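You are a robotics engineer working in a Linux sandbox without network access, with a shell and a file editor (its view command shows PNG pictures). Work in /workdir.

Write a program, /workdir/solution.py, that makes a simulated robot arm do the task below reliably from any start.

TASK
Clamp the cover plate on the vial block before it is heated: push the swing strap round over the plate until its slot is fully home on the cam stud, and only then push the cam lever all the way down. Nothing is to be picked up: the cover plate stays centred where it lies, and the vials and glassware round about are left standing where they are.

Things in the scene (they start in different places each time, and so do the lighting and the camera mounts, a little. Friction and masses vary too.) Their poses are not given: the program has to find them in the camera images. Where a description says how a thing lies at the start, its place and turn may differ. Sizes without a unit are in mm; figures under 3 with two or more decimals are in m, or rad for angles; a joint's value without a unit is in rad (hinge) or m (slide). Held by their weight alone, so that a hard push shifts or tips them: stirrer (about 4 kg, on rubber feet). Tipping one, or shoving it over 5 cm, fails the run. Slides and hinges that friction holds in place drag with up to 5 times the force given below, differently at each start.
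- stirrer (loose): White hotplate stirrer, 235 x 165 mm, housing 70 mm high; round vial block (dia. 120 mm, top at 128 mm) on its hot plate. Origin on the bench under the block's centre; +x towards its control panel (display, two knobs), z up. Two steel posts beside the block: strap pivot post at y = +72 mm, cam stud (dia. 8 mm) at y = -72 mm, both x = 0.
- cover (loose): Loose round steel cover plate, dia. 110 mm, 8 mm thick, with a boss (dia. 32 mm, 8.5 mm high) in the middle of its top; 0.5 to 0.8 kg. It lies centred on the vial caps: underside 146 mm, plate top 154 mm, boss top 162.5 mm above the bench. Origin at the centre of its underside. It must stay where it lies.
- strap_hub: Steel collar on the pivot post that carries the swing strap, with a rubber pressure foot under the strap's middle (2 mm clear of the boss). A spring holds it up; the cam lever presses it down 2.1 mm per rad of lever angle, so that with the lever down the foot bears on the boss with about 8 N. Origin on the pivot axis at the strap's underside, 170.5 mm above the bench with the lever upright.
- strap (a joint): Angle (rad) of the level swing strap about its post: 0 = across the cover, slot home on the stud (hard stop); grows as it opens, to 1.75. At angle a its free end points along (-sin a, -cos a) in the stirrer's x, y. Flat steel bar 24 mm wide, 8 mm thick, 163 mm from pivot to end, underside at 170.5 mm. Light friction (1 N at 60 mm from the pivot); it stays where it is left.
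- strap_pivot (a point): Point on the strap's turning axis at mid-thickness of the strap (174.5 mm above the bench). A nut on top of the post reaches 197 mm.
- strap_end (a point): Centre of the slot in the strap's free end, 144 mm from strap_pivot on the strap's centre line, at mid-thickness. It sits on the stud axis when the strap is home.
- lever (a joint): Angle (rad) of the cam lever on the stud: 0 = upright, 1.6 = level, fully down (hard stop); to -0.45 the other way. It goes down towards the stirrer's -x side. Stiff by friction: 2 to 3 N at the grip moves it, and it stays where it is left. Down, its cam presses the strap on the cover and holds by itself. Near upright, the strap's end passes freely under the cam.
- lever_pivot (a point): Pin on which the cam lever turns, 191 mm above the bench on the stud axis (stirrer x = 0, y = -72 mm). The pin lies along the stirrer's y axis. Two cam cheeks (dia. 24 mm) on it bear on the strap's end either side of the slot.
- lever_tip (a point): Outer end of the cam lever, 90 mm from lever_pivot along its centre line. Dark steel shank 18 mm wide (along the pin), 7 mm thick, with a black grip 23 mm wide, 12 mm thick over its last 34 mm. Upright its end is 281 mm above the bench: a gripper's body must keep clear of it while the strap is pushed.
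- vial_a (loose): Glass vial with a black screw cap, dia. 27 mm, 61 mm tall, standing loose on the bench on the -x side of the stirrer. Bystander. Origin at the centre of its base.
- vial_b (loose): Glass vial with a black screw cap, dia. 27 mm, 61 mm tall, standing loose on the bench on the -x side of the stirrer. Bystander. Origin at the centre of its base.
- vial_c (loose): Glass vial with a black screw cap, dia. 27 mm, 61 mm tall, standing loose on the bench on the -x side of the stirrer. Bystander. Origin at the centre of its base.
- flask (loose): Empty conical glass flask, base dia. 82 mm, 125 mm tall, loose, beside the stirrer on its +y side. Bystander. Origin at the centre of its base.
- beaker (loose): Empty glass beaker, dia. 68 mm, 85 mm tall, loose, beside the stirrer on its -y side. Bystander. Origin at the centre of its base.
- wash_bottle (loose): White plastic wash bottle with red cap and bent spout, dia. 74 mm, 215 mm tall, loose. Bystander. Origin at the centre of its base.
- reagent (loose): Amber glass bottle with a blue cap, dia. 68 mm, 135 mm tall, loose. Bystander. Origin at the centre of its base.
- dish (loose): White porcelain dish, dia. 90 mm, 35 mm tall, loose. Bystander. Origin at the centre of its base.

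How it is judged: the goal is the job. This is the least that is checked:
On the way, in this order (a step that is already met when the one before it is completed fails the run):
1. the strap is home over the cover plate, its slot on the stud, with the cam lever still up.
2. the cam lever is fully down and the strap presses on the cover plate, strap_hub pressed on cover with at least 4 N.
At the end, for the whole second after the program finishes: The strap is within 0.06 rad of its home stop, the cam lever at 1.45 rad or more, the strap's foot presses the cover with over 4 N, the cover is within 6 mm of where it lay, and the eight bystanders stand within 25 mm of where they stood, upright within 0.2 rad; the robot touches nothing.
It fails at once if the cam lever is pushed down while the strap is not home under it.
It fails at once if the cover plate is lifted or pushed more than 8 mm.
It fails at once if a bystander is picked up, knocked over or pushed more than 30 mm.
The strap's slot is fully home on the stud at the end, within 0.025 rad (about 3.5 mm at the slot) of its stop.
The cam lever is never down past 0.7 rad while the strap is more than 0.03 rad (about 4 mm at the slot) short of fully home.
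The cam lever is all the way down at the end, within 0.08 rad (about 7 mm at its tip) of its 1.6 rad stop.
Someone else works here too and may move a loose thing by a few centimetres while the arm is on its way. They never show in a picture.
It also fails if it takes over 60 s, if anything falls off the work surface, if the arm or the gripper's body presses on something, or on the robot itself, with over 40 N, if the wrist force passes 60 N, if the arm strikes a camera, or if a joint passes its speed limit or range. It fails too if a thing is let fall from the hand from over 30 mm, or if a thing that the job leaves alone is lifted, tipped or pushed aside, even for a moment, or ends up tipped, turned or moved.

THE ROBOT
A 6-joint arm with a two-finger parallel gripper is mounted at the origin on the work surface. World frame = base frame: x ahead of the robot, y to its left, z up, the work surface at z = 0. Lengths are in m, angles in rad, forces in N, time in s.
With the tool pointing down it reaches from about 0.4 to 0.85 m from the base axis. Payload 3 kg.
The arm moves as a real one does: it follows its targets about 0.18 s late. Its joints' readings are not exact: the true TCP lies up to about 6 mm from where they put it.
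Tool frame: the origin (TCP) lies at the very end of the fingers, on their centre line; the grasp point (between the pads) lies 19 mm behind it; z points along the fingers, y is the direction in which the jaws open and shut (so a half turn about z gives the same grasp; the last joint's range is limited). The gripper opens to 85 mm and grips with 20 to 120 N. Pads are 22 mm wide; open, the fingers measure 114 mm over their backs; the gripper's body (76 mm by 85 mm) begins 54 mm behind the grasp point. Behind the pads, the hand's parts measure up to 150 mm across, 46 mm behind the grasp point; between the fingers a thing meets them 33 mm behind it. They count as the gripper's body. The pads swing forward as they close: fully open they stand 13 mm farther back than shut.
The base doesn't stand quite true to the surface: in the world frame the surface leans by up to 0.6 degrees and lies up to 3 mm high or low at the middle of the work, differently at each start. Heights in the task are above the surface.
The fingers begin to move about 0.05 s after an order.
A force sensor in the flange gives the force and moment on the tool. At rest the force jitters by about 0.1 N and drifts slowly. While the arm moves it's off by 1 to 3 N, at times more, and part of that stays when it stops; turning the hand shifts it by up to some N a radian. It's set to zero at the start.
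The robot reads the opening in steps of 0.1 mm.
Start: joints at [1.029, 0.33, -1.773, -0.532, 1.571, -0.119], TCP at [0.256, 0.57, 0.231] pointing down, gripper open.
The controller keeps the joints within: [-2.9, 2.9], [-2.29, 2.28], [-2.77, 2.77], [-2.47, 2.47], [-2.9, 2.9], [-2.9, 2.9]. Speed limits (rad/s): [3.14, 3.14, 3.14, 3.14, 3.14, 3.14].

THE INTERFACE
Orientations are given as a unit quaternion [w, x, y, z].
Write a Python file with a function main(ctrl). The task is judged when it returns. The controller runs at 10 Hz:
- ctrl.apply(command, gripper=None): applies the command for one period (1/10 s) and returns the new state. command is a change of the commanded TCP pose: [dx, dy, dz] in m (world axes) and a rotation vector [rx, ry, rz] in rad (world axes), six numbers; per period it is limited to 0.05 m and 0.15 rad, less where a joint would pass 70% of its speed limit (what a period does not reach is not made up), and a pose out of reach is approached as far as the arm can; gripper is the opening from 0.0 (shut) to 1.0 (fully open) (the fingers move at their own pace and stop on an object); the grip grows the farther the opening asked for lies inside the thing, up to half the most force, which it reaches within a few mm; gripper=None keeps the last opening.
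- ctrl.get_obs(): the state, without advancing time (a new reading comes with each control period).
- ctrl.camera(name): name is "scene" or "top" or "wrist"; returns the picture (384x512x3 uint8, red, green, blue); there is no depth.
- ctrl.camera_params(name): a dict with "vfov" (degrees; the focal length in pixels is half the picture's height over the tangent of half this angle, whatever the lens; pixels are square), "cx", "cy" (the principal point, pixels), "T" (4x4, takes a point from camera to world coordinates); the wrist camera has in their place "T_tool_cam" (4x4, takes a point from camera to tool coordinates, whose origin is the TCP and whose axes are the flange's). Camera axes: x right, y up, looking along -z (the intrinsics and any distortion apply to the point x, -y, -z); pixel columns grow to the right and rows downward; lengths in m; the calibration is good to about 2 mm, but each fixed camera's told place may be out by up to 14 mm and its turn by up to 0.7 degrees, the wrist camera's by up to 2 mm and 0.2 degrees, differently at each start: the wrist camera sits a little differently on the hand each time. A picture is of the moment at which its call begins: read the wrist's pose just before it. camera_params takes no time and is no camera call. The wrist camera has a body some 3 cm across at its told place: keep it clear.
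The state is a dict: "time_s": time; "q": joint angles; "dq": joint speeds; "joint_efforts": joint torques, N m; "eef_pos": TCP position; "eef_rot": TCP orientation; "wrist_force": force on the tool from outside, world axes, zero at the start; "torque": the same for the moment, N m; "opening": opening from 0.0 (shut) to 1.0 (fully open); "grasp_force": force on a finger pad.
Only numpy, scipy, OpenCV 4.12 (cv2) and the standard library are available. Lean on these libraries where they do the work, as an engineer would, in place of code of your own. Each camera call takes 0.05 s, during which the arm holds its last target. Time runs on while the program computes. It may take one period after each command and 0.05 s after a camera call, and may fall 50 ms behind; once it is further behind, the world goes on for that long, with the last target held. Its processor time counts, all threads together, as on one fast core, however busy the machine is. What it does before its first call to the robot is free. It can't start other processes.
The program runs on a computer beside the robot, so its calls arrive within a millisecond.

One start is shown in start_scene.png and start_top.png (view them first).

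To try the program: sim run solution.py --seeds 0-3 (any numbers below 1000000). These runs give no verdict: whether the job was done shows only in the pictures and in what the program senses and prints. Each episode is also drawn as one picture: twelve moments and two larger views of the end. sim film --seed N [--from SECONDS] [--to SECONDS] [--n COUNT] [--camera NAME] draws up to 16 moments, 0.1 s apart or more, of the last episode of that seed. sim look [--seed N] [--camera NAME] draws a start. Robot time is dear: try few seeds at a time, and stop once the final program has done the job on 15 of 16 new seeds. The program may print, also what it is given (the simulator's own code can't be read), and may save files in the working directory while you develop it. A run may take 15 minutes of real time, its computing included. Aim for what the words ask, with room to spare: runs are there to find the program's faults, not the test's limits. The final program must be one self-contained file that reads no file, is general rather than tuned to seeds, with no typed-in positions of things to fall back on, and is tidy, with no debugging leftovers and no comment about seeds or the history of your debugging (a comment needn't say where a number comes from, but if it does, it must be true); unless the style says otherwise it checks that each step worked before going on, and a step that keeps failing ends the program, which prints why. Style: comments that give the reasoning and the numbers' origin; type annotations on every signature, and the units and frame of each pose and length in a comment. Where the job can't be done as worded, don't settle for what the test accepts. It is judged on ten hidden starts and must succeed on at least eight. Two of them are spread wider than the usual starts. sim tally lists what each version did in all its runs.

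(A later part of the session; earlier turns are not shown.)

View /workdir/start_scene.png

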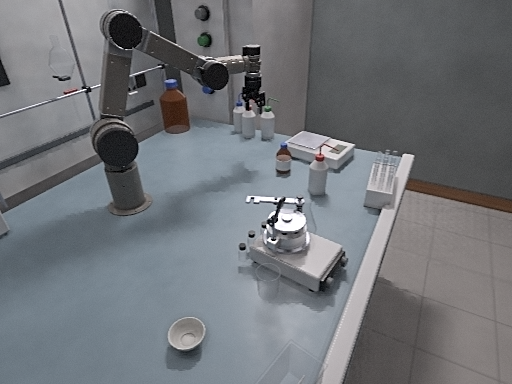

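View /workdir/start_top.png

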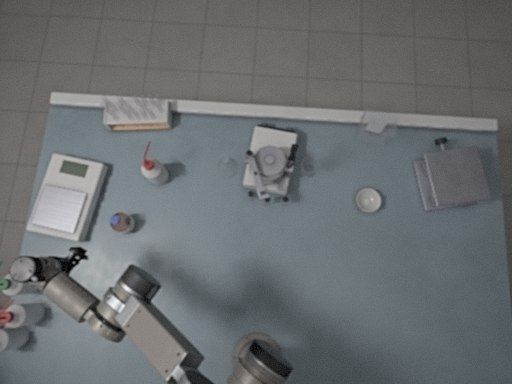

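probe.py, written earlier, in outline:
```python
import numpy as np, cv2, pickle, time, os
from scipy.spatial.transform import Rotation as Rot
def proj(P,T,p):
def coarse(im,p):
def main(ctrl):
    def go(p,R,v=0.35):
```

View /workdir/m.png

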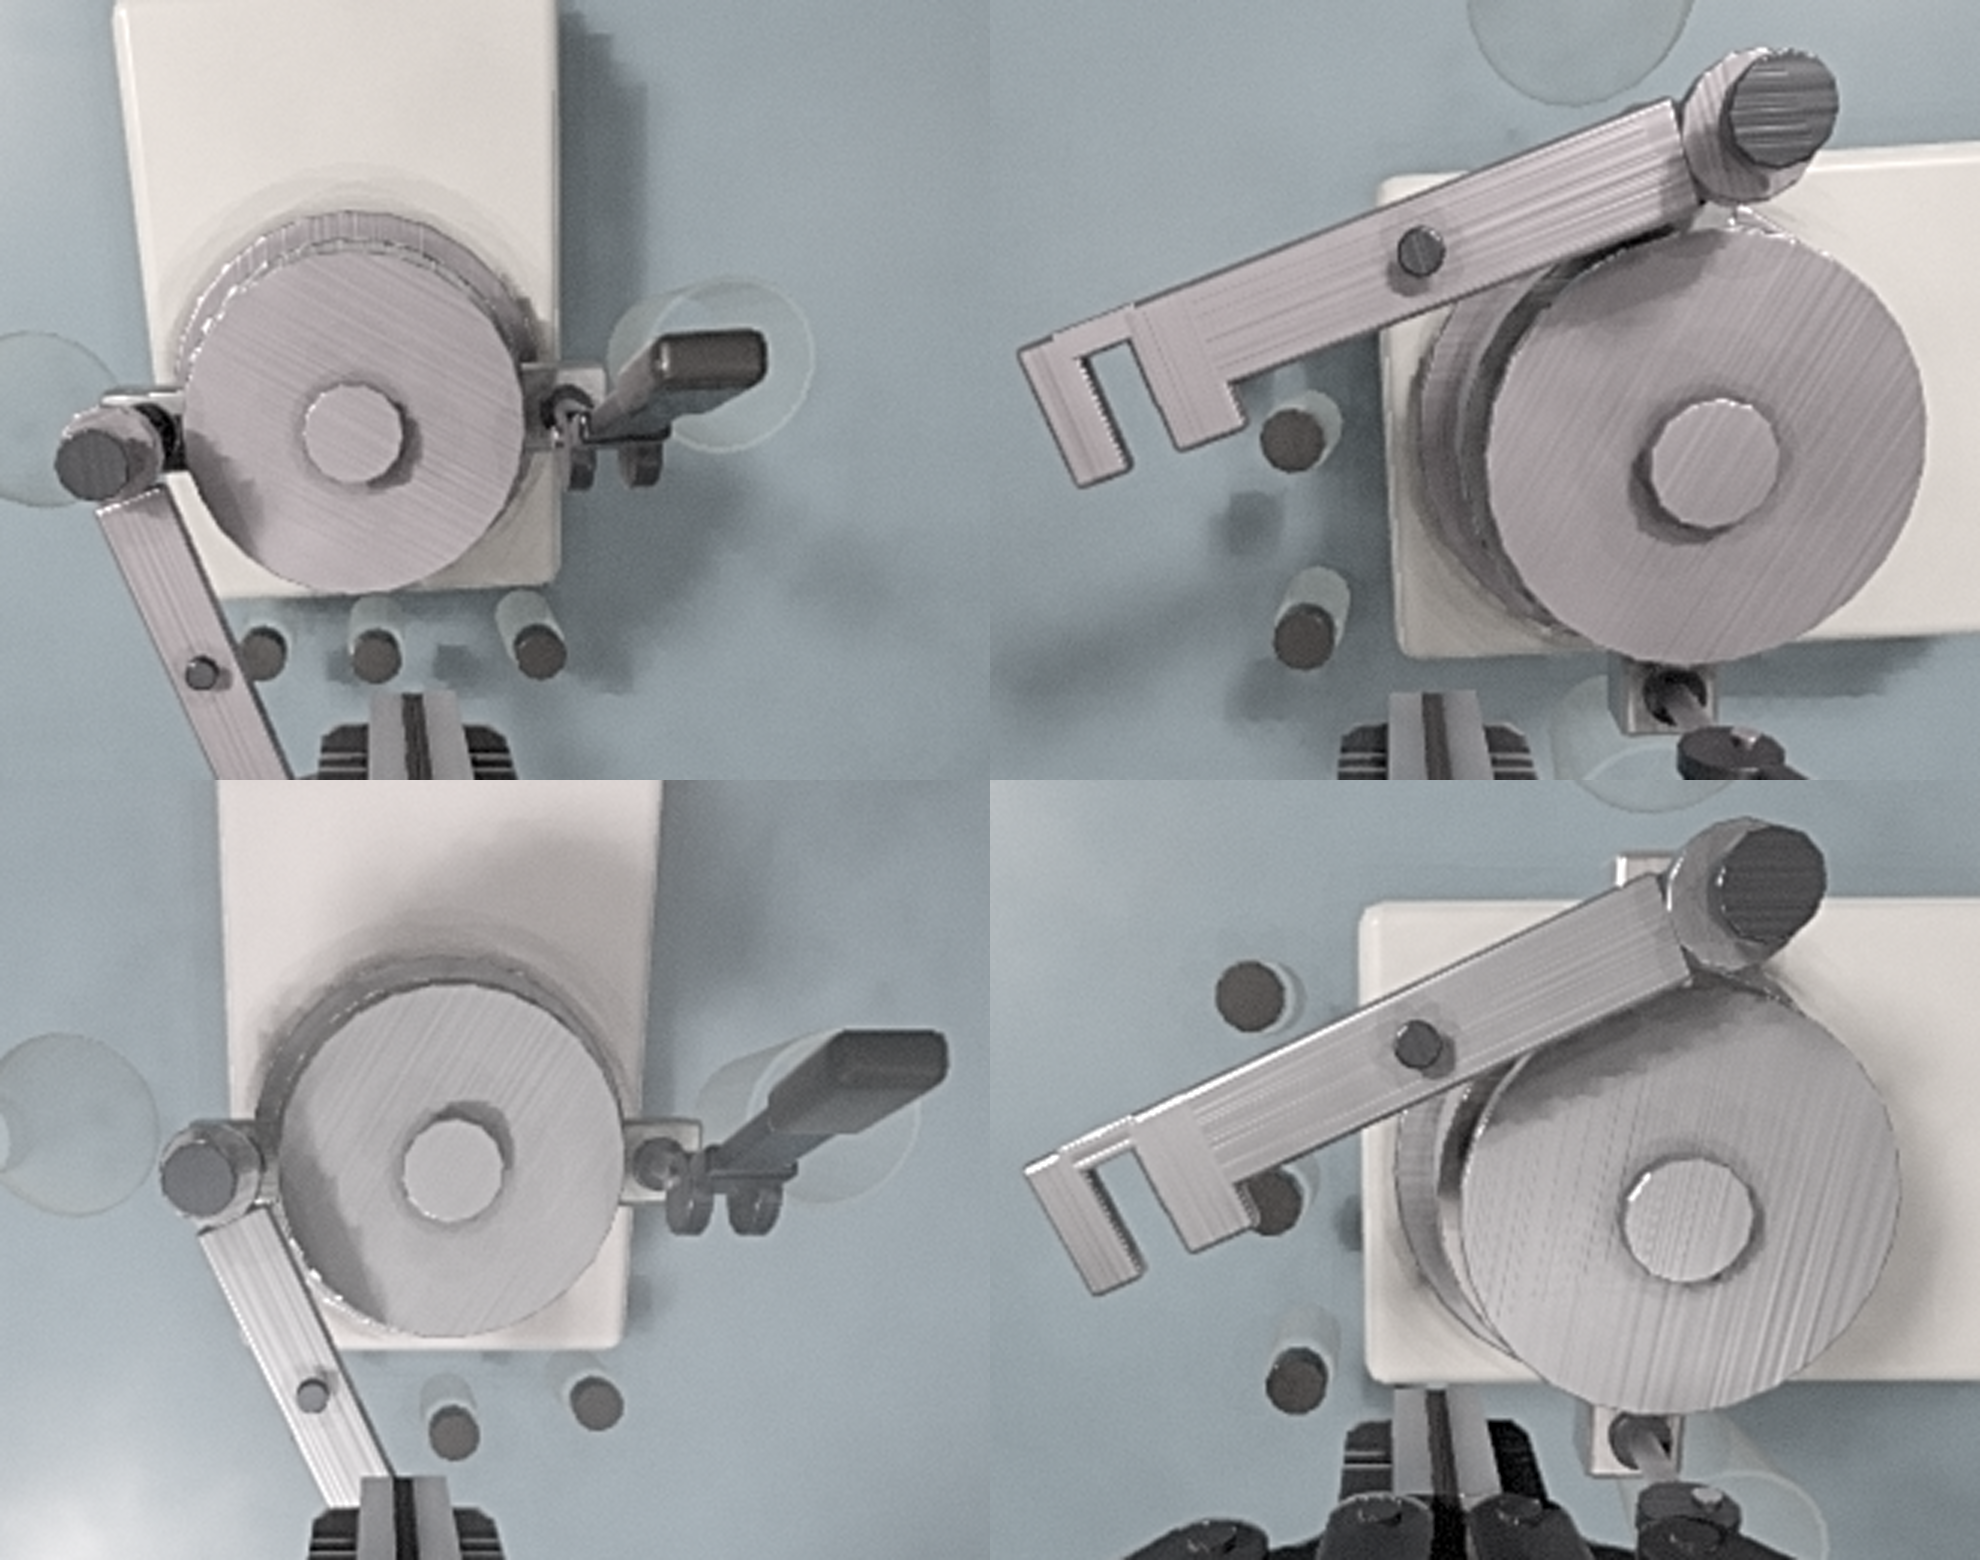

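```bash
cd /workdir; cat > cal.py <<'E'
import cv2,numpy as np,pickle,glob
from scipy.spatial.transform import Rotation as Rot
from scipy.optimize import minimize
from scipy.ndimage import map_coordinates as mc
from probe import proj
Ds=[pickle.load(open(f,'rb')) for f in sorted(glob.glob('data/p_*'))]
def T(D,o):
    M=np.eye(4);M[:3,:3]=Rot.from_quat(o['eef_rot'],scalar_first=True).as_matrix();M[:3,3]=o['eef_pos'];return M@D['wp']['T_tool_cam']
t=np.linspace(0,2*np.pi,60,endpoint=False)
def circ(x,y,z,r): return np.c_[x+r*np.cos(t),y+r*np.sin(t),z+0*t]
M=np.vstack([circ(0,0,.154,.055),circ(0,0,.1625,.016),circ(0,.072,.197,.010)])
rows=[]
for D in Ds:
    print(D['wp'])
    x,y,yaw=D['coarse']
    def G(im,s):
        g=cv2.GaussianBlur(im.mean(-1).astype('f4'),(0,0),.7); m=np.hypot(cv2.Sobel(g,-1,1,0),cv2.Sobel(g,-1,0,1)); return cv2.GaussianBlur(np.sqrt(m),(0,0),s)
    def cost(p,Gs,idx):
        P=Rot.from_euler('z',p[3]/72).apply(M)+p[:3]/1e3
        return -sum(mc(Gs[i],proj(P,T(D,D['views'][i][1]),D['wp']).T[::-1],order=1).mean() for i in idx)
    Gs=[G(v[0],1.5) for v in D['views']]
    c=min(([x*1e3-30*np.cos(yaw)+a,y*1e3-30*np.sin(yaw)+b,0,yaw*72] for a in range(-30,31,3) for b in range(-30,31,3)),key=lambda p:cost(np.array(p),Gs,[0,1,3,4]))
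    Gs=[G(v[0],.5) for v in D['views']]
    p=minimize(cost,c,args=(Gs,[0,1,3,4]),method='Nelder-Mead',options=dict(initial_simplex=np.vstack([c,c+2*np.eye(4)]))).x
    print(p,p[3]/72,D['coarse'])
    for i in range(5): print('  ',(minimize(cost,p,args=(Gs,[i]),method='Nelder-Mead',options=dict(initial_simplex=np.vstack([p,p+np.eye(4)]))).x-p).round(1))
    D['fit']=np.r_[p[:3]/1e3,p[3]/72]
    row=[]
    for i,z in ((0,.068),(3,.1785)):
        X,Y=np.meshgrid(np.arange(-.18,.18,.0004),np.arange(.11,-.11,-.0004))
        P=Rot.from_euler('z',p[3]/72).apply(np.c_[X.ravel(),Y.ravel(),0*X.ravel()+z])+p[:3]/1e3
        uv=proj(P,T(D,D['views'][i][1]),D['wp']).reshape(*X.shape,2).astype('f4')
        r=cv2.remap(D['views'][i][0][...,::-1],uv[...,0],uv[...,1],cv2.INTER_CUBIC)
        r[25::50,::3]=(0,0,255);r[::3,::50]=(0,0,255);r[275]=(0,255,0);r[:,450]=(0,255,0);row.append(r)
    rows.append(np.hstack(row))
cv2.imwrite('m.png',np.vstack(rows[:3]))
E
python3 cal.py
```

View /workdir/m.png

```text
{'vfov': 62.298989753888584, 'cx': 255.33687277477526, 'cy': 192.67393028535125, 'T_tool_cam': array([[-7.27744300e-04,  9.64415458e-01,  2.64390422e-01,
         6.76300624e-02],
       [ 9.99999606e-01,  8.36363480e-04, -2.98262904e-04,
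        -4.33037186e-03],
       [-5.08775849e-04,  2.64390101e-01, -9.64415686e-01,
        -1.42679327e-01],
       [ 0.00000000e+00,  0.00000000e+00,  0.00000000e+00,
         1.00000000e+00]])}
[513.10746781  60.55519993   6.53094115 -37.21575512] -0.5168854877276827 (np.float64(0.5540000000000004), np.float64(0.04000000000000059), np.float64(-0.5235987755982988))
   [-0.5  0.2 -2.6  0.4]
   [-0.5  0.3 -2.4 -0.3]
   [ 1.5 -0.3 -0.9 -0.4]
   [ 2.8 -0.1 -2.3 -0.3]
   [-0.1  0.9 -2.   0.1]
{'vfov': 62.298989753888584, 'cx': 255.33687277477526, 'cy': 192.67393028535125, 'T_tool_cam': array([[-7.27744300e-04,  9.64415458e-01,  2.64390422e-01,
         6.76307733e-02],
       [ 9.99999606e-01,  8.36363480e-04, -2.98262904e-04,
        -4.33081631e-03],
       [-5.08775849e-04,  2.64390101e-01, -9.64415686e-01,
        -1.42678420e-01],
       [ 0.00000000e+00,  0.00000000e+00,  0.00000000e+00,
         1.00000000e+00]])}
[ 6.22095012e+02 -6.59627472e+01  1.33153403e-01  3.26199844e+00] 0.045305533883159214 (np.float64(0.6580000000000005), np.float64(-0.07999999999999952), np.float64(-0.03490658503988659))
   [-1.4 -0.2 -1.7 -1.5]
   [ 0.1 -0.3  0.6 -0.2]
   [ 0.3  0.8  0.6 -0.9]
   [-0.1  0.9  1.   0.7]
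   [-0.7 -0.3  0.2 -0.8]
{'vfov': 62.298989753888584, 'cx': 255.33687277477526, 'cy': 192.67393028535125, 'T_tool_cam': array([[-7.27744300e-04,  9.64415458e-01,  2.64390422e-01,
         6.76300148e-02],
       [ 9.99999606e-01,  8.36363480e-04, -2.98262904e-04,
        -4.33019098e-03],
       [-5.08775849e-04,  2.64390101e-01, -9.64415686e-01,
        -1.42677707e-01],
       [ 0.00000000e+00,  0.00000000e+00,  0.00000000e+00,
         1.00000000e+00]])}
[656.23670062 130.45881707   1.75823642   7.27825106] 0.10108682031532286 (np.float64(0.6780000000000005), np.float64(0.1520000000000007), np.float64(0.10471975511965978))
   [-0.1 -0.3 -0.9 -0.7]
   [-0.1  0.  -0.8 -0.1]
   [ 1.6 -3.  -5.4  1. ]
   [ 0.5 -0.1  0.1  0.7]
   [-0.3  0.5 -1.6  0.3]
{'vfov': 62.298989753888584, 'cx': 255.33687277477526, 'cy': 192.67393028535125, 'T_tool_cam': array([[-7.27744300e-04,  9.64415458e-01,  2.64390422e-01,
         6.76321804e-02],
       [ 9.99999606e-01,  8.36363480e-04, -2.98262904e-04,
        -4.33156453e-03],
       [-5.08775849e-04,  2.64390101e-01, -9.64415686e-01,
        -1.42675054e-01],
       [ 0.00000000e+00,  0.00000000e+00,  0.00000000e+00,
         1.00000000e+00]])}
[646.02516693  52.31968645   2.67085559 -17.06135296] -0.23696323553076848 (np.float64(0.6940000000000005), np.float64(0.044000000000000594), np.float64(-0.24434609527920614))
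   [-0.9  0.  -3.5 -0. ]
   [-0.9  0.4 -3.2 -0.3]
   [ 2.1 -0.8 -3.5  0.2]
   [ 2.1  0.3 -1.4 -0.1]
   [-0.8  0.4 -1.9  0.2]
```

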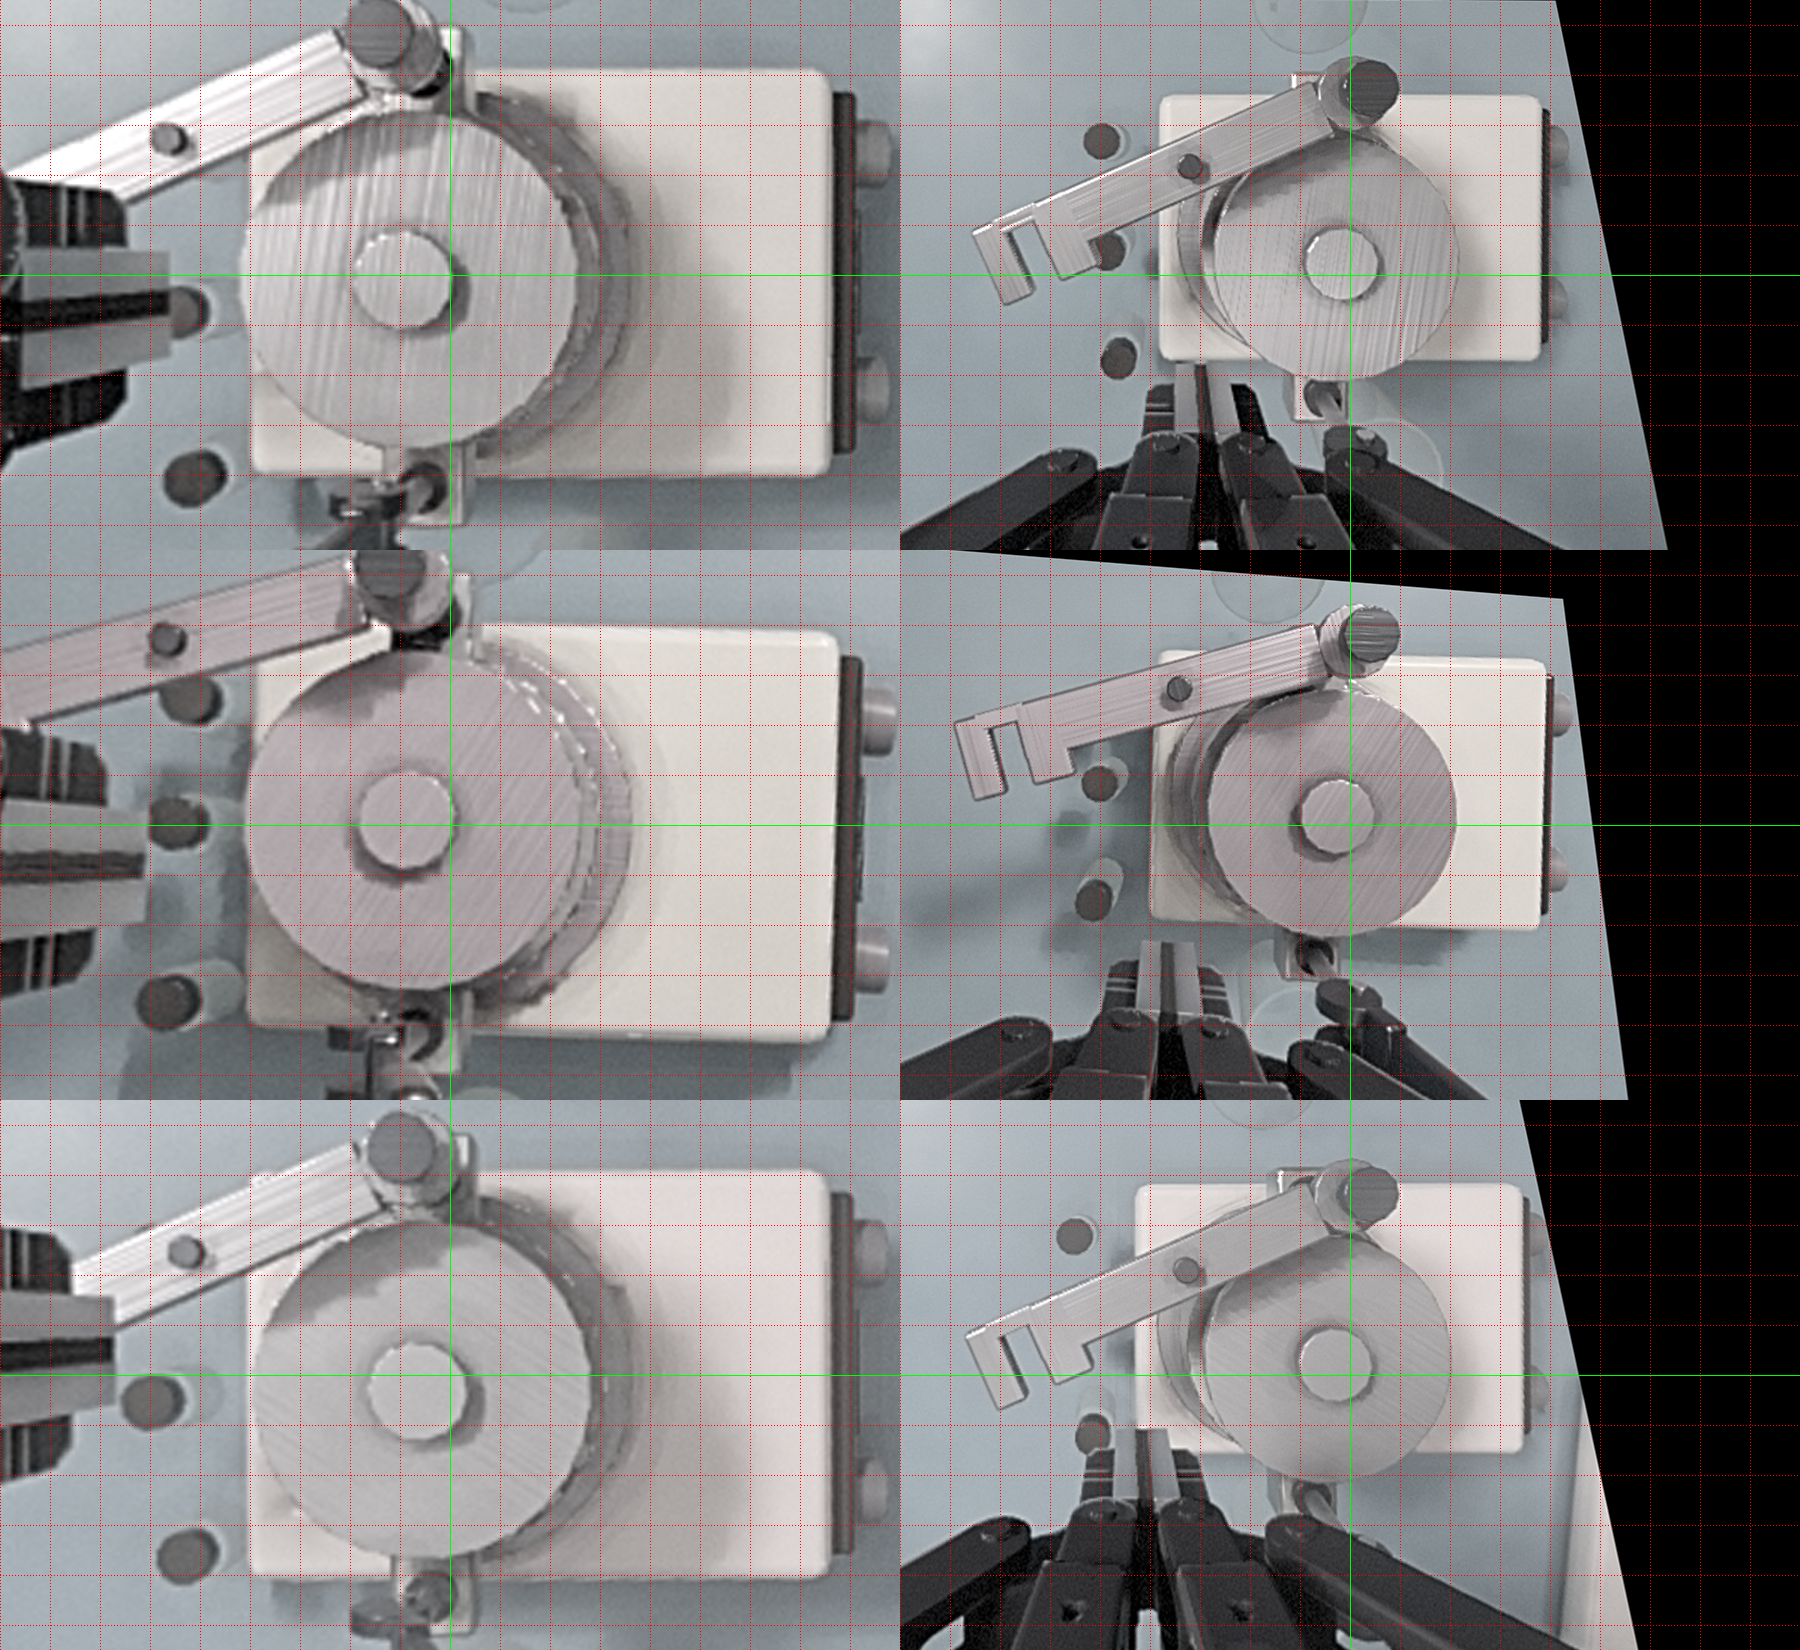

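```bash
cd /workdir; cat > solution.py <<'E'
"""Clamp the cover plate: swing the strap home, then push the cam lever down.

The overhead camera finds the stirrer roughly. An outline model of the stirrer, strap and lever
is then fitted to wrist pictures, which places them relative to the hand and so cancels most of
the arm's own error. Both parts are pushed with the shut fingers along their arcs, the last
millimetres slowly until the hard stop is felt, and each result is checked in a new picture.

Units are m, rad, N and s. A pose is a 4x4 matrix. Frames:
  world    the robot's base frame
  stirrer  on the bench under the block's centre, +x to the control panel, z up
  strap    on the pivot axis at bench level; the strap runs along -y and closes towards +x
  lever    on the lever's pin; the lever runs along +z and goes down towards -x
  tool     at the TCP, z along the fingers, y along the jaws, the wrist camera on the +x side
"""
from __future__ import annotations

from typing import Any, Callable, NamedTuple, Sequence

import cv2
import numpy as np
from scipy.ndimage import map_coordinates
from scipy.optimize import least_squares
from scipy.spatial import ConvexHull
from scipy.spatial.transform import Rotation

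Array = np.ndarray
Path = Callable[[float], Array]  # a path parameter -> tool pose in the world frame

# Sizes from the task description (m in the stirrer frame, rad).
POST_Y = 0.072
HOUSING_LENGTH, HOUSING_WIDTH, HOUSING_TOP = 0.235, 0.165, 0.070
STRAP_HALF_WIDTH, STRAP_BOTTOM, STRAP_TOP, STRAP_OPEN = 0.012, 0.1705, 0.1785, 1.75
LEVER_PIN_Z, GRIP_HALF_THICKNESS, LEVER_BACK, LEVER_DOWN = 0.191, 0.006, -0.45, 1.6
PAD_HALF_WIDTH = 0.011
# Measured in wrist pictures (m).
HOUSING_CENTRE_X = 0.0375  # stirrer frame
FINGER_HALF_THICKNESS = 0.014  # shut fingers, along the tool's y, just behind the tips

PERIOD = 0.1  # s, one control step


class StepFailed(Exception):
    """A step did not work; the message says why."""


# ------------------------------------------------------------------------------------ geometry

def pose(xyz: Sequence[float] = (0, 0, 0), rotvec: Sequence[float] = (0, 0, 0)) -> Array:
    """Pose from a position (m) and a rotation vector (rad), both in the parent frame."""
    matrix = np.eye(4)
    matrix[:3, :3] = cv2.Rodrigues(np.array(rotvec, float))[0]
    matrix[:3, 3] = xyz
    return matrix


def transform(frame: Array, points: Array) -> Array:
    """Points (..., 3; m) given in `frame`, expressed in that frame's parent."""
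    return points @ frame[:3, :3].T + frame[:3, 3]


def difference(start: Array, end: Array) -> Array:
    """Shift (m) and rotation vector (rad) from one world pose to another, in world axes."""
    turn = Rotation.from_matrix(end[:3, :3] @ start[:3, :3].T)
    return np.r_[end[:3, 3] - start[:3, 3], turn.as_rotvec()]


class Clamp(NamedTuple):
    """The stirrer's origin (m) and yaw (rad) in the world frame, and its two joints (rad)."""

    x: float
    y: float
    z: float
    yaw: float
    strap: float
    lever: float

    def frame(self, name: str = "stirrer") -> Array:
        """World pose of the "stirrer", "strap" or "lever" frame."""
        stirrer = pose((self.x, self.y, self.z), (0, 0, self.yaw))
        if name == "strap":
            return stirrer @ pose((0, POST_Y, 0), (0, 0, -self.strap))
        if name == "lever":
            return stirrer @ pose((0, -POST_Y, LEVER_PIN_Z), (0, -self.lever, 0))
        return stirrer


def box(xs: Sequence[float], ys: Sequence[float], zs: Sequence[float]) -> Array:
    """Corners of a box from its limits (m, in the part's frame)."""
    return np.array([(x, y, z) for x in xs for y in ys for z in zs])


def cylinder(y: float, radius: float, zs: Sequence[float]) -> Array:
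    """Rim points of an upright cylinder at (0, y), or of a disc if one height is given (m)."""
    angles = np.linspace(0, 2 * np.pi, 32, endpoint=False)
    return np.array([(radius * np.cos(a), y + radius * np.sin(a), z) for a in angles for z in zs])


class Part(NamedTuple):
    """A union of convex solids (vertices in m, in `frame`). An untracked part only hides others."""

    name: str
    frame: str
    solids: list[Array]
    tracked: bool = True


STRAP_Z = (STRAP_BOTTOM, STRAP_TOP)
HOUSING_X = HOUSING_CENTRE_X + np.array([-0.5, 0.5]) * HOUSING_LENGTH
HOUSING_Y = np.array([-0.5, 0.5]) * HOUSING_WIDTH
# Listed from the top down: seen from above, each part hides the later ones. Sizes that the task
# does not give (nut, collar, cam, the strap's head, hot plate, brackets) are read off wrist pictures.
MODEL = [
    Part("lever", "lever", [box((-0.0055, 0.0055), (-0.011, 0.011), (0.056, 0.0895)),
                            box((-0.0035, 0.0035), (-0.009, 0.009), (0.012, 0.070))]),
    Part("cam", "lever", [box((-0.015, 0.013), (-0.017, 0.017), (-0.013, 0.016))], False),
    Part("nut", "stirrer", [cylinder(POST_Y, 0.010, (0.197,))]),
    Part("collar", "stirrer", [cylinder(POST_Y, 0.019, (0.168, 0.185))], False),
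    Part("strap", "strap", [box((-0.012, 0.012), (-0.130, 0.0), STRAP_Z),
                            box((-0.012, -0.004), (-0.160, -0.125), STRAP_Z),
                            box((-0.012, 0.021), (-0.1375, -0.122), STRAP_Z),
                            box((-0.012, 0.021), (-0.163, -0.151), STRAP_Z)]),
    Part("boss", "stirrer", [cylinder(0, 0.016, (0.1625,))]),
    Part("cover", "stirrer", [cylinder(0, 0.055, (0.146, 0.154))]),
    Part("block", "stirrer", [cylinder(0, 0.066, (0.075, 0.128)),
                              box((-0.014, 0.014), (-0.090, 0.090), (0.085, 0.100))], False),
    Part("housing", "stirrer", [box(HOUSING_X, HOUSING_Y, (0.012, HOUSING_TOP - 0.003))]),
]


# -------------------------------------------------------------------------------------- vision

def project(points: Array, camera: Array, params: dict[str, Any]) -> Array:
    """Pixels (column, row) of points (..., 3; m) given in the same frame as the camera's pose."""
    local = (points - camera[:3, 3]) @ camera[:3, :3]
    focal = 192 / np.tan(np.radians(params["vfov"]) / 2)  # 192 is half the picture's height
    scale = focal / np.maximum(-local[..., 2], 1e-3)
    return np.stack([params["cx"] + scale * local[..., 0], params["cy"] - scale * local[..., 1]], -1)


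def find_roughly(image: Array, params: dict[str, Any]) -> Clamp:
    """The stirrer in the overhead picture, to some 3 cm: a white rectangle on the blue bench."""
    cell = 0.004  # m, about one overhead pixel
    x, y = np.meshgrid(np.arange(0.1, 1.1, cell), np.arange(-0.7, 0.7, cell))  # m, world
    pixels = project(np.dstack([x, y, np.full_like(x, HOUSING_TOP)]), params["T"], params)
    plan = cv2.remap(image, pixels.astype(np.float32), None, cv2.INTER_LINEAR).astype(np.float32)
    warmth = (plan[..., 0] - plan[..., 2]) / (plan.sum(-1) + 30)  # a ratio, so shadows drop out
    # Only where the arm can work, and not out at the bench's end, where a white balance stands.
    workable = (np.hypot(x, y) > 0.38) & (np.hypot(x, y) < 0.88) & (np.abs(y) < 0.42)
    u, v = np.meshgrid(np.arange(-45, 46) * cell, np.arange(-45, 46) * cell)
    candidates = []
    # The control panel faces away from the robot; the wrist fit is refused if it does not.
    for yaw in np.radians(np.arange(-88, 90, 4)):
        c, s = np.cos(yaw), np.sin(yaw)
        outside = np.maximum(np.abs(u * c + v * s) - HOUSING_LENGTH / 2,
                             np.abs(v * c - u * s) - HOUSING_WIDTH / 2)
        body, border = outside < 0, (outside >= 0) & (outside < 0.025)
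        kernel = (body / body.sum() - border / border.sum()).astype(np.float32)
        score = np.where(workable, cv2.filter2D(warmth, -1, kernel), -np.inf)
        best = np.unravel_index(score.argmax(), score.shape)
        candidates.append((score[best], x[best] - HOUSING_CENTRE_X * c,
                           y[best] - HOUSING_CENTRE_X * s, yaw))
    _, origin_x, origin_y, yaw = max(candidates)
    return Clamp(origin_x, origin_y, 0.0, yaw, strap=STRAP_OPEN / 2, lever=0.0)


class Outline(NamedTuple):
    """Points on a part's visible outline (m) and unit tangents there, in the part's frame."""

    part: Part
    points: Array
    tangents: Array


class View:
    """A wrist picture taken at a known tool pose (world frame), and the model's fit to it."""

    def __init__(self, image: Array, tool: Array, params: dict[str, Any]) -> None:
        self.params = params
        self.camera = tool @ params["T_tool_cam"]  # world frame
        self.fingertips = project(np.array([PAD_HALF_WIDTH, 0, 0]), params["T_tool_cam"], params)
        smooth = cv2.GaussianBlur(image.astype(np.float32), (0, 0), 0.8)
        gx, gy = (cv2.Sobel(smooth, -1, *order, scale=1 / 8) for order in ((1, 0), (0, 1)))
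        # Colour structure tensor (xx, xy, yy). It ignores an edge's sign, which matters because
        # the steel is darker or brighter than its background depending on the light.
        self.tensor = np.dstack([(gx * gx).mean(-1), (gx * gy).mean(-1), (gy * gy).mean(-1)])
        # For searching, edges well above the noise (4 grey levels a pixel) count alike, and are
        # blurred over the search's step.
        xx, xy, yy = np.moveaxis(self.tensor, -1, 0)
        direction = np.dstack([xx - yy, 2 * xy]) / (xx + yy + 4.0 ** 2)[..., None]
        self.direction = cv2.GaussianBlur(direction, (0, 0), 1.8)

    def pixels(self, points: Array) -> Array:
        """Pixels of world points (m)."""
        return project(points, self.camera, self.params)

    def in_sight(self, pixels: Array) -> Array:
        """Which pixels are in the picture and above the wedge that the shut gripper fills."""
        column, row = pixels[..., 0], pixels[..., 1]
        aside = np.maximum(np.abs(column - self.fingertips[0]) - 35, 0)
        wedge = self.fingertips[1] - 6 + 0.45 * aside
        return (column > 4) & (column < 507) & (row > 4) & (row < np.minimum(wedge, 379))

    def pixels_and_normals(self, points: Array, tangents: Array) -> tuple[Array, Array]:
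        """Pixels of world outline points (m), and the outline's unit normals in the picture."""
        pixels = self.pixels(points)
        along = self.pixels(points + 1e-3 * tangents) - pixels
        along /= np.linalg.norm(along, axis=-1, keepdims=True) + 1e-9
        return pixels, along[..., ::-1] * (1, -1)

    def outlines(self, clamp: Clamp, parts: Sequence[Part], spacing: float) -> list[Outline]:
        """The unhidden silhouettes of the tracked parts, sampled every `spacing` pixels."""
        result, nearer = [], []
        for part in parts:
            frame = clamp.frame(part.frame)
            hulls = [ConvexHull(self.pixels(transform(frame, solid)), qhull_options="QJ")
                     for solid in part.solids]
            if part.tracked:
                points, tangents = map(np.vstack, zip(*(
                    sample_hull(hull, solid, spacing) for hull, solid in zip(hulls, part.solids))))
                pixels = self.pixels(transform(frame, points))
                # Drop the seams inside the part, and whatever is within 2 pixels of a nearer part.
                keep = np.all([distance_outside(hull, pixels) > -0.3 for hull in hulls]
                              + [distance_outside(hull, pixels) > 2 for hull in nearer], axis=0)
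                result.append(Outline(part, points[keep], tangents[keep]))
            nearer += hulls
        return result

    def agreement(self, points: Array, tangents: Array) -> Array:
        """Per world outline point (m): how well a picture edge runs along it; 0 out of sight."""
        pixels, normals = self.pixels_and_normals(points, tangents)
        index = np.clip(np.rint(pixels), 0, (511, 383)).astype(int)
        cos2, sin2 = np.moveaxis(self.direction[index[..., 1], index[..., 0]], -1, 0)
        nx, ny = normals[..., 0], normals[..., 1]
        return (cos2 * (nx * nx - ny * ny) + sin2 * 2 * nx * ny) * self.in_sight(pixels)

    def search_stirrer(self, guess: Clamp) -> Clamp:
        """Best stirrer pose within 8 cm and 0.5 rad: the rough fix's error plus someone's nudge."""
        found = self.outlines(guess, [part for part in MODEL if part.frame == "stirrer"], 9)
        points = np.vstack([outline.points for outline in found])
        tangents = np.vstack([outline.tangents for outline in found])
        steps = np.arange(-0.08, 0.081, 0.004)
        shifts = box(steps, steps, (0,))  # m, world
        candidates = []
        for yaw in guess.yaw + np.arange(-0.5, 0.51, 0.05):
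            frame = guess._replace(yaw=yaw).frame()
            score = self.agreement(transform(frame, points) + shifts[:, None],
                                   tangents @ frame[:3, :3].T).sum(-1)
            candidates.append((score.max(), *shifts[score.argmax(), :2], yaw))
        _, dx, dy, yaw = max(candidates)
        return guess._replace(x=guess.x + dx, y=guess.y + dy, yaw=yaw)

    def search_joint(self, clamp: Clamp, name: str, low: float, high: float) -> Clamp:
        """Best angle of the "strap" or the "lever" between two limits (rad)."""
        parts = [part for part in MODEL if part.name == name]

        def score(candidate: Clamp) -> float:
            (outline,) = self.outlines(candidate, parts, 3)
            values = self.agreement(*in_world(candidate, outline))
            # Between a sum and a mean, so that neither long nor foreshortened outlines win.
            return values.sum() / np.sqrt(len(values))

        return max((clamp._replace(**{name: a}) for a in np.arange(low, high, 0.02)), key=score)

    def match(self, clamp: Clamp, outline: Outline, reach: float) -> tuple[Array, ...]:
        """Seek edges up to `reach` pixels across an outline.

        Returns, for the points in sight: the points (m, part frame), the edges' pixels, the
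        normals, and a weight from 0 to 1 for each edge's contrast.
        """
        pixels, normals = self.pixels_and_normals(*in_world(clamp, outline))
        seen = self.in_sight(pixels)
        pixels, normals = pixels[seen], normals[seen]
        offsets = np.arange(-reach, reach + 0.01, 0.25)
        probes = pixels[:, None] + offsets[:, None] * normals[:, None]
        xx, xy, yy = (map_coordinates(self.tensor[..., i], [probes[..., 1], probes[..., 0]], order=1)
                      for i in range(3))
        nx, ny = normals[:, :1], normals[:, 1:]
        contrast = np.sqrt(np.maximum(xx * nx * nx + 2 * xy * nx * ny + yy * ny * ny, 0))
        peaks = np.zeros_like(contrast)
        middle = contrast[:, 1:-1]
        peaks[:, 1:-1] = middle * ((middle >= contrast[:, :-2]) & (middle >= contrast[:, 2:]))
        best = (peaks * np.exp(-(offsets / reach) ** 2)).argmax(1)  # nearer edges are preferred
        rows = np.arange(len(best))
        return outline.points[seen], probes[rows, best], normals, np.minimum(peaks[rows, best] / 6, 1)

    def refine(self, clamp: Clamp, parts: Sequence[Part]) -> Clamp:
        """Pull the model on to the nearest edges, in a narrowing band."""
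        for reach in (6, 4, 3, 2):
            matches = [(outline.part.frame, *self.match(clamp, outline, reach))
                       for outline in self.outlines(clamp, parts, 3)]
            start = np.array(clamp)
            # A weak pull to the start (1 pixel per 1 cm or 0.1 rad) holds what is out of sight.
            scale = np.array([0.01, 0.01, 0.01, 0.1, 0.1, 0.1])

            def residuals(step: Array) -> Array:
                trial = Clamp(*(start + step * scale))
                return np.concatenate([step] + [
                    weight * ((self.pixels(transform(trial.frame(frame), points)) - edges) * normals).sum(1)
                    for frame, points, edges, normals, weight in matches])

            step = least_squares(residuals, np.zeros(6), loss="soft_l1", f_scale=0.5, max_nfev=12).x
            clamp = Clamp(*(start + step * scale))
        return clamp

    def support(self, clamp: Clamp) -> dict[str, float]:
        """Per frame of the model: the share of its outline in sight that lies on a picture edge."""
        hits: dict[str, list[float]] = {"stirrer": [], "strap": [], "lever": []}
        for outline in self.outlines(clamp, MODEL, 3):
            *_, weight = self.match(clamp, outline, 2)
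            hits[outline.part.frame].extend(weight > 0.5)
        # Fewer than 15 points prove nothing.
        return {frame: sum(values) / max(len(values), 15) for frame, values in hits.items()}

    def locate(self, guess: Clamp) -> Clamp:
        """Find the stirrer near a guess, then both joints over their whole ranges."""
        fixed = [part for part in MODEL if part.frame == "stirrer"]
        clamp = self.refine(self.search_stirrer(guess), fixed)
        clamp = self.search_joint(clamp, "strap", -0.02, STRAP_OPEN + 0.05)
        clamp = self.search_joint(clamp, "lever", LEVER_BACK - 0.05, LEVER_DOWN + 0.05)
        return self.refine(clamp, MODEL)


def sample_hull(hull: ConvexHull, solid: Array, spacing: float) -> tuple[Array, Array]:
    """Points (m) and unit tangents on a solid, every `spacing` pixels round its projected hull."""
    loop = np.r_[hull.vertices, hull.vertices[0]]
    run = np.r_[0, np.cumsum(np.linalg.norm(np.diff(hull.points[loop], axis=0), axis=1))]
    stations = np.arange(spacing / 2, run[-1], spacing)
    points = np.column_stack([np.interp(stations, run, axis) for axis in solid[loop].T])
    tangents = np.diff(solid[loop], axis=0)[np.searchsorted(run, stations) - 1]
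    return points, tangents / np.linalg.norm(tangents, axis=1, keepdims=True)


def distance_outside(hull: ConvexHull, pixels: Array) -> Array:
    """How far pixels lie outside a hull, in pixels; negative inside."""
    return (pixels @ hull.equations[:, :2].T + hull.equations[:, 2]).max(1)


def in_world(clamp: Clamp, outline: Outline) -> tuple[Array, Array]:
    """An outline's points (m) and tangents in the world frame."""
    frame = clamp.frame(outline.part.frame)
    return transform(frame, outline.points), outline.tangents @ frame[:3, :3].T
E
cat > vt.py <<'E'
import pickle,glob,time,sys
from solution import *
np.set_printoptions(precision=1,suppress=True,linewidth=200)
def tool(o):
    M=np.eye(4);M[:3,:3]=Rotation.from_quat(o['eef_rot'],scalar_first=True).as_matrix();M[:3,3]=o['eef_pos'];return M
def draw(im,v,c,k=2):
    r=cv2.resize(im[:300,:,::-1],None,fx=k,fy=k,interpolation=cv2.INTER_CUBIC)
    for o in v.outlines(c,MODEL,3):
        p=v.pixels(in_world(c,o)[0])
        for q in p[v.in_sight(p)]: cv2.circle(r,tuple(int(round(a)) for a in (q+.5)*k-.5),1,(0,0,255),-1)
    return r
def fmt(c): return '%.1f %.1f %.1f yaw %.3f strap %.3f lever %.3f'%(c.x*1e3,c.y*1e3,c.z*1e3,*c[3:])
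if __name__=='__main__':
  ims=[]
  for f in sorted(glob.glob('data/p_*')):
    D=pickle.load(open(f,'rb')); g=find_roughly(*D['top']); print(fmt(g))
    for i,(im,o) in enumerate(D['views']):
        t=time.process_time(); v=View(im,tool(o),D['wp']); c=v.locate(g); t=time.process_time()-t
        print('  ',fmt(c),{k:round(float(x),2) for k,x in v.support(c).items()},round(t,2))
        if i in(1,3): ims.append(draw(im,v,c))
  cv2.imwrite('m.png',np.vstack([np.hstack(ims[i:i+2]) for i in (0,2,4)]))
E
OMP_NUM_THREADS=1 python3 vt.py
```

View /workdir/m.png

```text
520.2 59.9 0.0 yaw -0.559 strap 0.875 lever 0.000
   512.3 61.2 1.7 yaw -0.510 strap 1.158 lever 0.073 {'stirrer': 0.97, 'strap': 1.0, 'lever': 0.8} 1.21
   512.7 61.1 3.5 yaw -0.509 strap 1.162 lever 0.078 {'stirrer': 0.97, 'strap': 1.0, 'lever': 0.71} 1.3
   513.4 61.5 3.5 yaw -0.519 strap 1.130 lever -0.500 {'stirrer': 0.88, 'strap': 0.97, 'lever': 0.0} 1.25
   515.0 60.8 3.7 yaw -0.512 strap 1.152 lever -0.500 {'stirrer': 0.86, 'strap': 0.98, 'lever': 0.0} 1.55
   512.2 61.7 2.7 yaw -0.515 strap 1.158 lever 0.067 {'stirrer': 0.98, 'strap': 1.0, 'lever': 0.77} 1.34
622.5 -80.0 0.0 yaw 0.000 strap 0.875 lever 0.000
   621.2 -66.5 -0.9 yaw 0.019 strap 1.301 lever -0.266 {'stirrer': 0.99, 'strap': 1.0, 'lever': 0.89} 1.2
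   621.1 -66.4 -0.6 yaw 0.018 strap 1.297 lever -0.269 {'stirrer': 0.98, 'strap': 0.93, 'lever': 0.9} 1.27
   622.0 -65.5 0.4 yaw 0.020 strap 1.282 lever -0.500 {'stirrer': 0.96, 'strap': 0.96, 'lever': 0.0} 1.09
   622.3 -65.0 0.7 yaw 0.023 strap 1.276 lever -0.264 {'stirrer': 0.95, 'strap': 0.89, 'lever': 0.4} 1.27
   620.7 -66.3 -0.8 yaw 0.016 strap 1.293 lever -0.270 {'stirrer': 0.98, 'strap': 0.96, 'lever': 0.91} 1.44
638.6 149.4 0.0 yaw 0.070 strap 0.875 lever 0.000
   655.4 130.0 -2.4 yaw 0.104 strap 1.166 lever -0.342 {'stirrer': 0.97, 'strap': 0.97, 'lever': 0.81} 1.39
   656.2 130.6 -0.4 yaw 0.103 strap 1.163 lever -0.337 {'stirrer': 0.99, 'strap': 1.0, 'lever': 0.69} 1.63
   654.5 128.9 -1.0 yaw 0.103 strap 1.134 lever -0.500 {'stirrer': 0.87, 'strap': 0.95, 'lever': 0.0} 1.16
   656.4 130.0 0.6 yaw 0.107 strap 1.156 lever -0.500 {'stirrer': 0.73, 'strap': 0.96, 'lever': 0.0} 1.45
   655.8 130.5 0.2 yaw 0.099 strap 1.160 lever -0.334 {'stirrer': 0.99, 'strap': 0.97, 'lever': 0.66} 1.04
660.0 54.3 0.0 yaw -0.279 strap 0.875 lever 0.000
   644.8 52.5 -1.6 yaw -0.236 strap 1.020 lever -0.037 {'stirrer': 0.96, 'strap': 0.88, 'lever': 0.81} 1.23
   644.6 52.9 -1.4 yaw -0.239 strap 0.991 lever -0.038 {'stirrer': 0.97, 'strap': 0.85, 'lever': 0.83} 1.46
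   647.3 53.2 0.3 yaw -0.244 strap 0.958 lever -0.500 {'stirrer': 0.97, 'strap': 0.92, 'lever': 0.0} 1.28
   647.9 53.1 1.6 yaw -0.237 strap 0.983 lever -0.500 {'stirrer': 0.96, 'strap': 0.99, 'lever': 0.0} 1.25
   644.3 53.1 -1.3 yaw -0.242 strap 0.978 lever -0.049 {'stirrer': 0.97, 'strap': 0.98, 'lever': 0.92} 1.12
```

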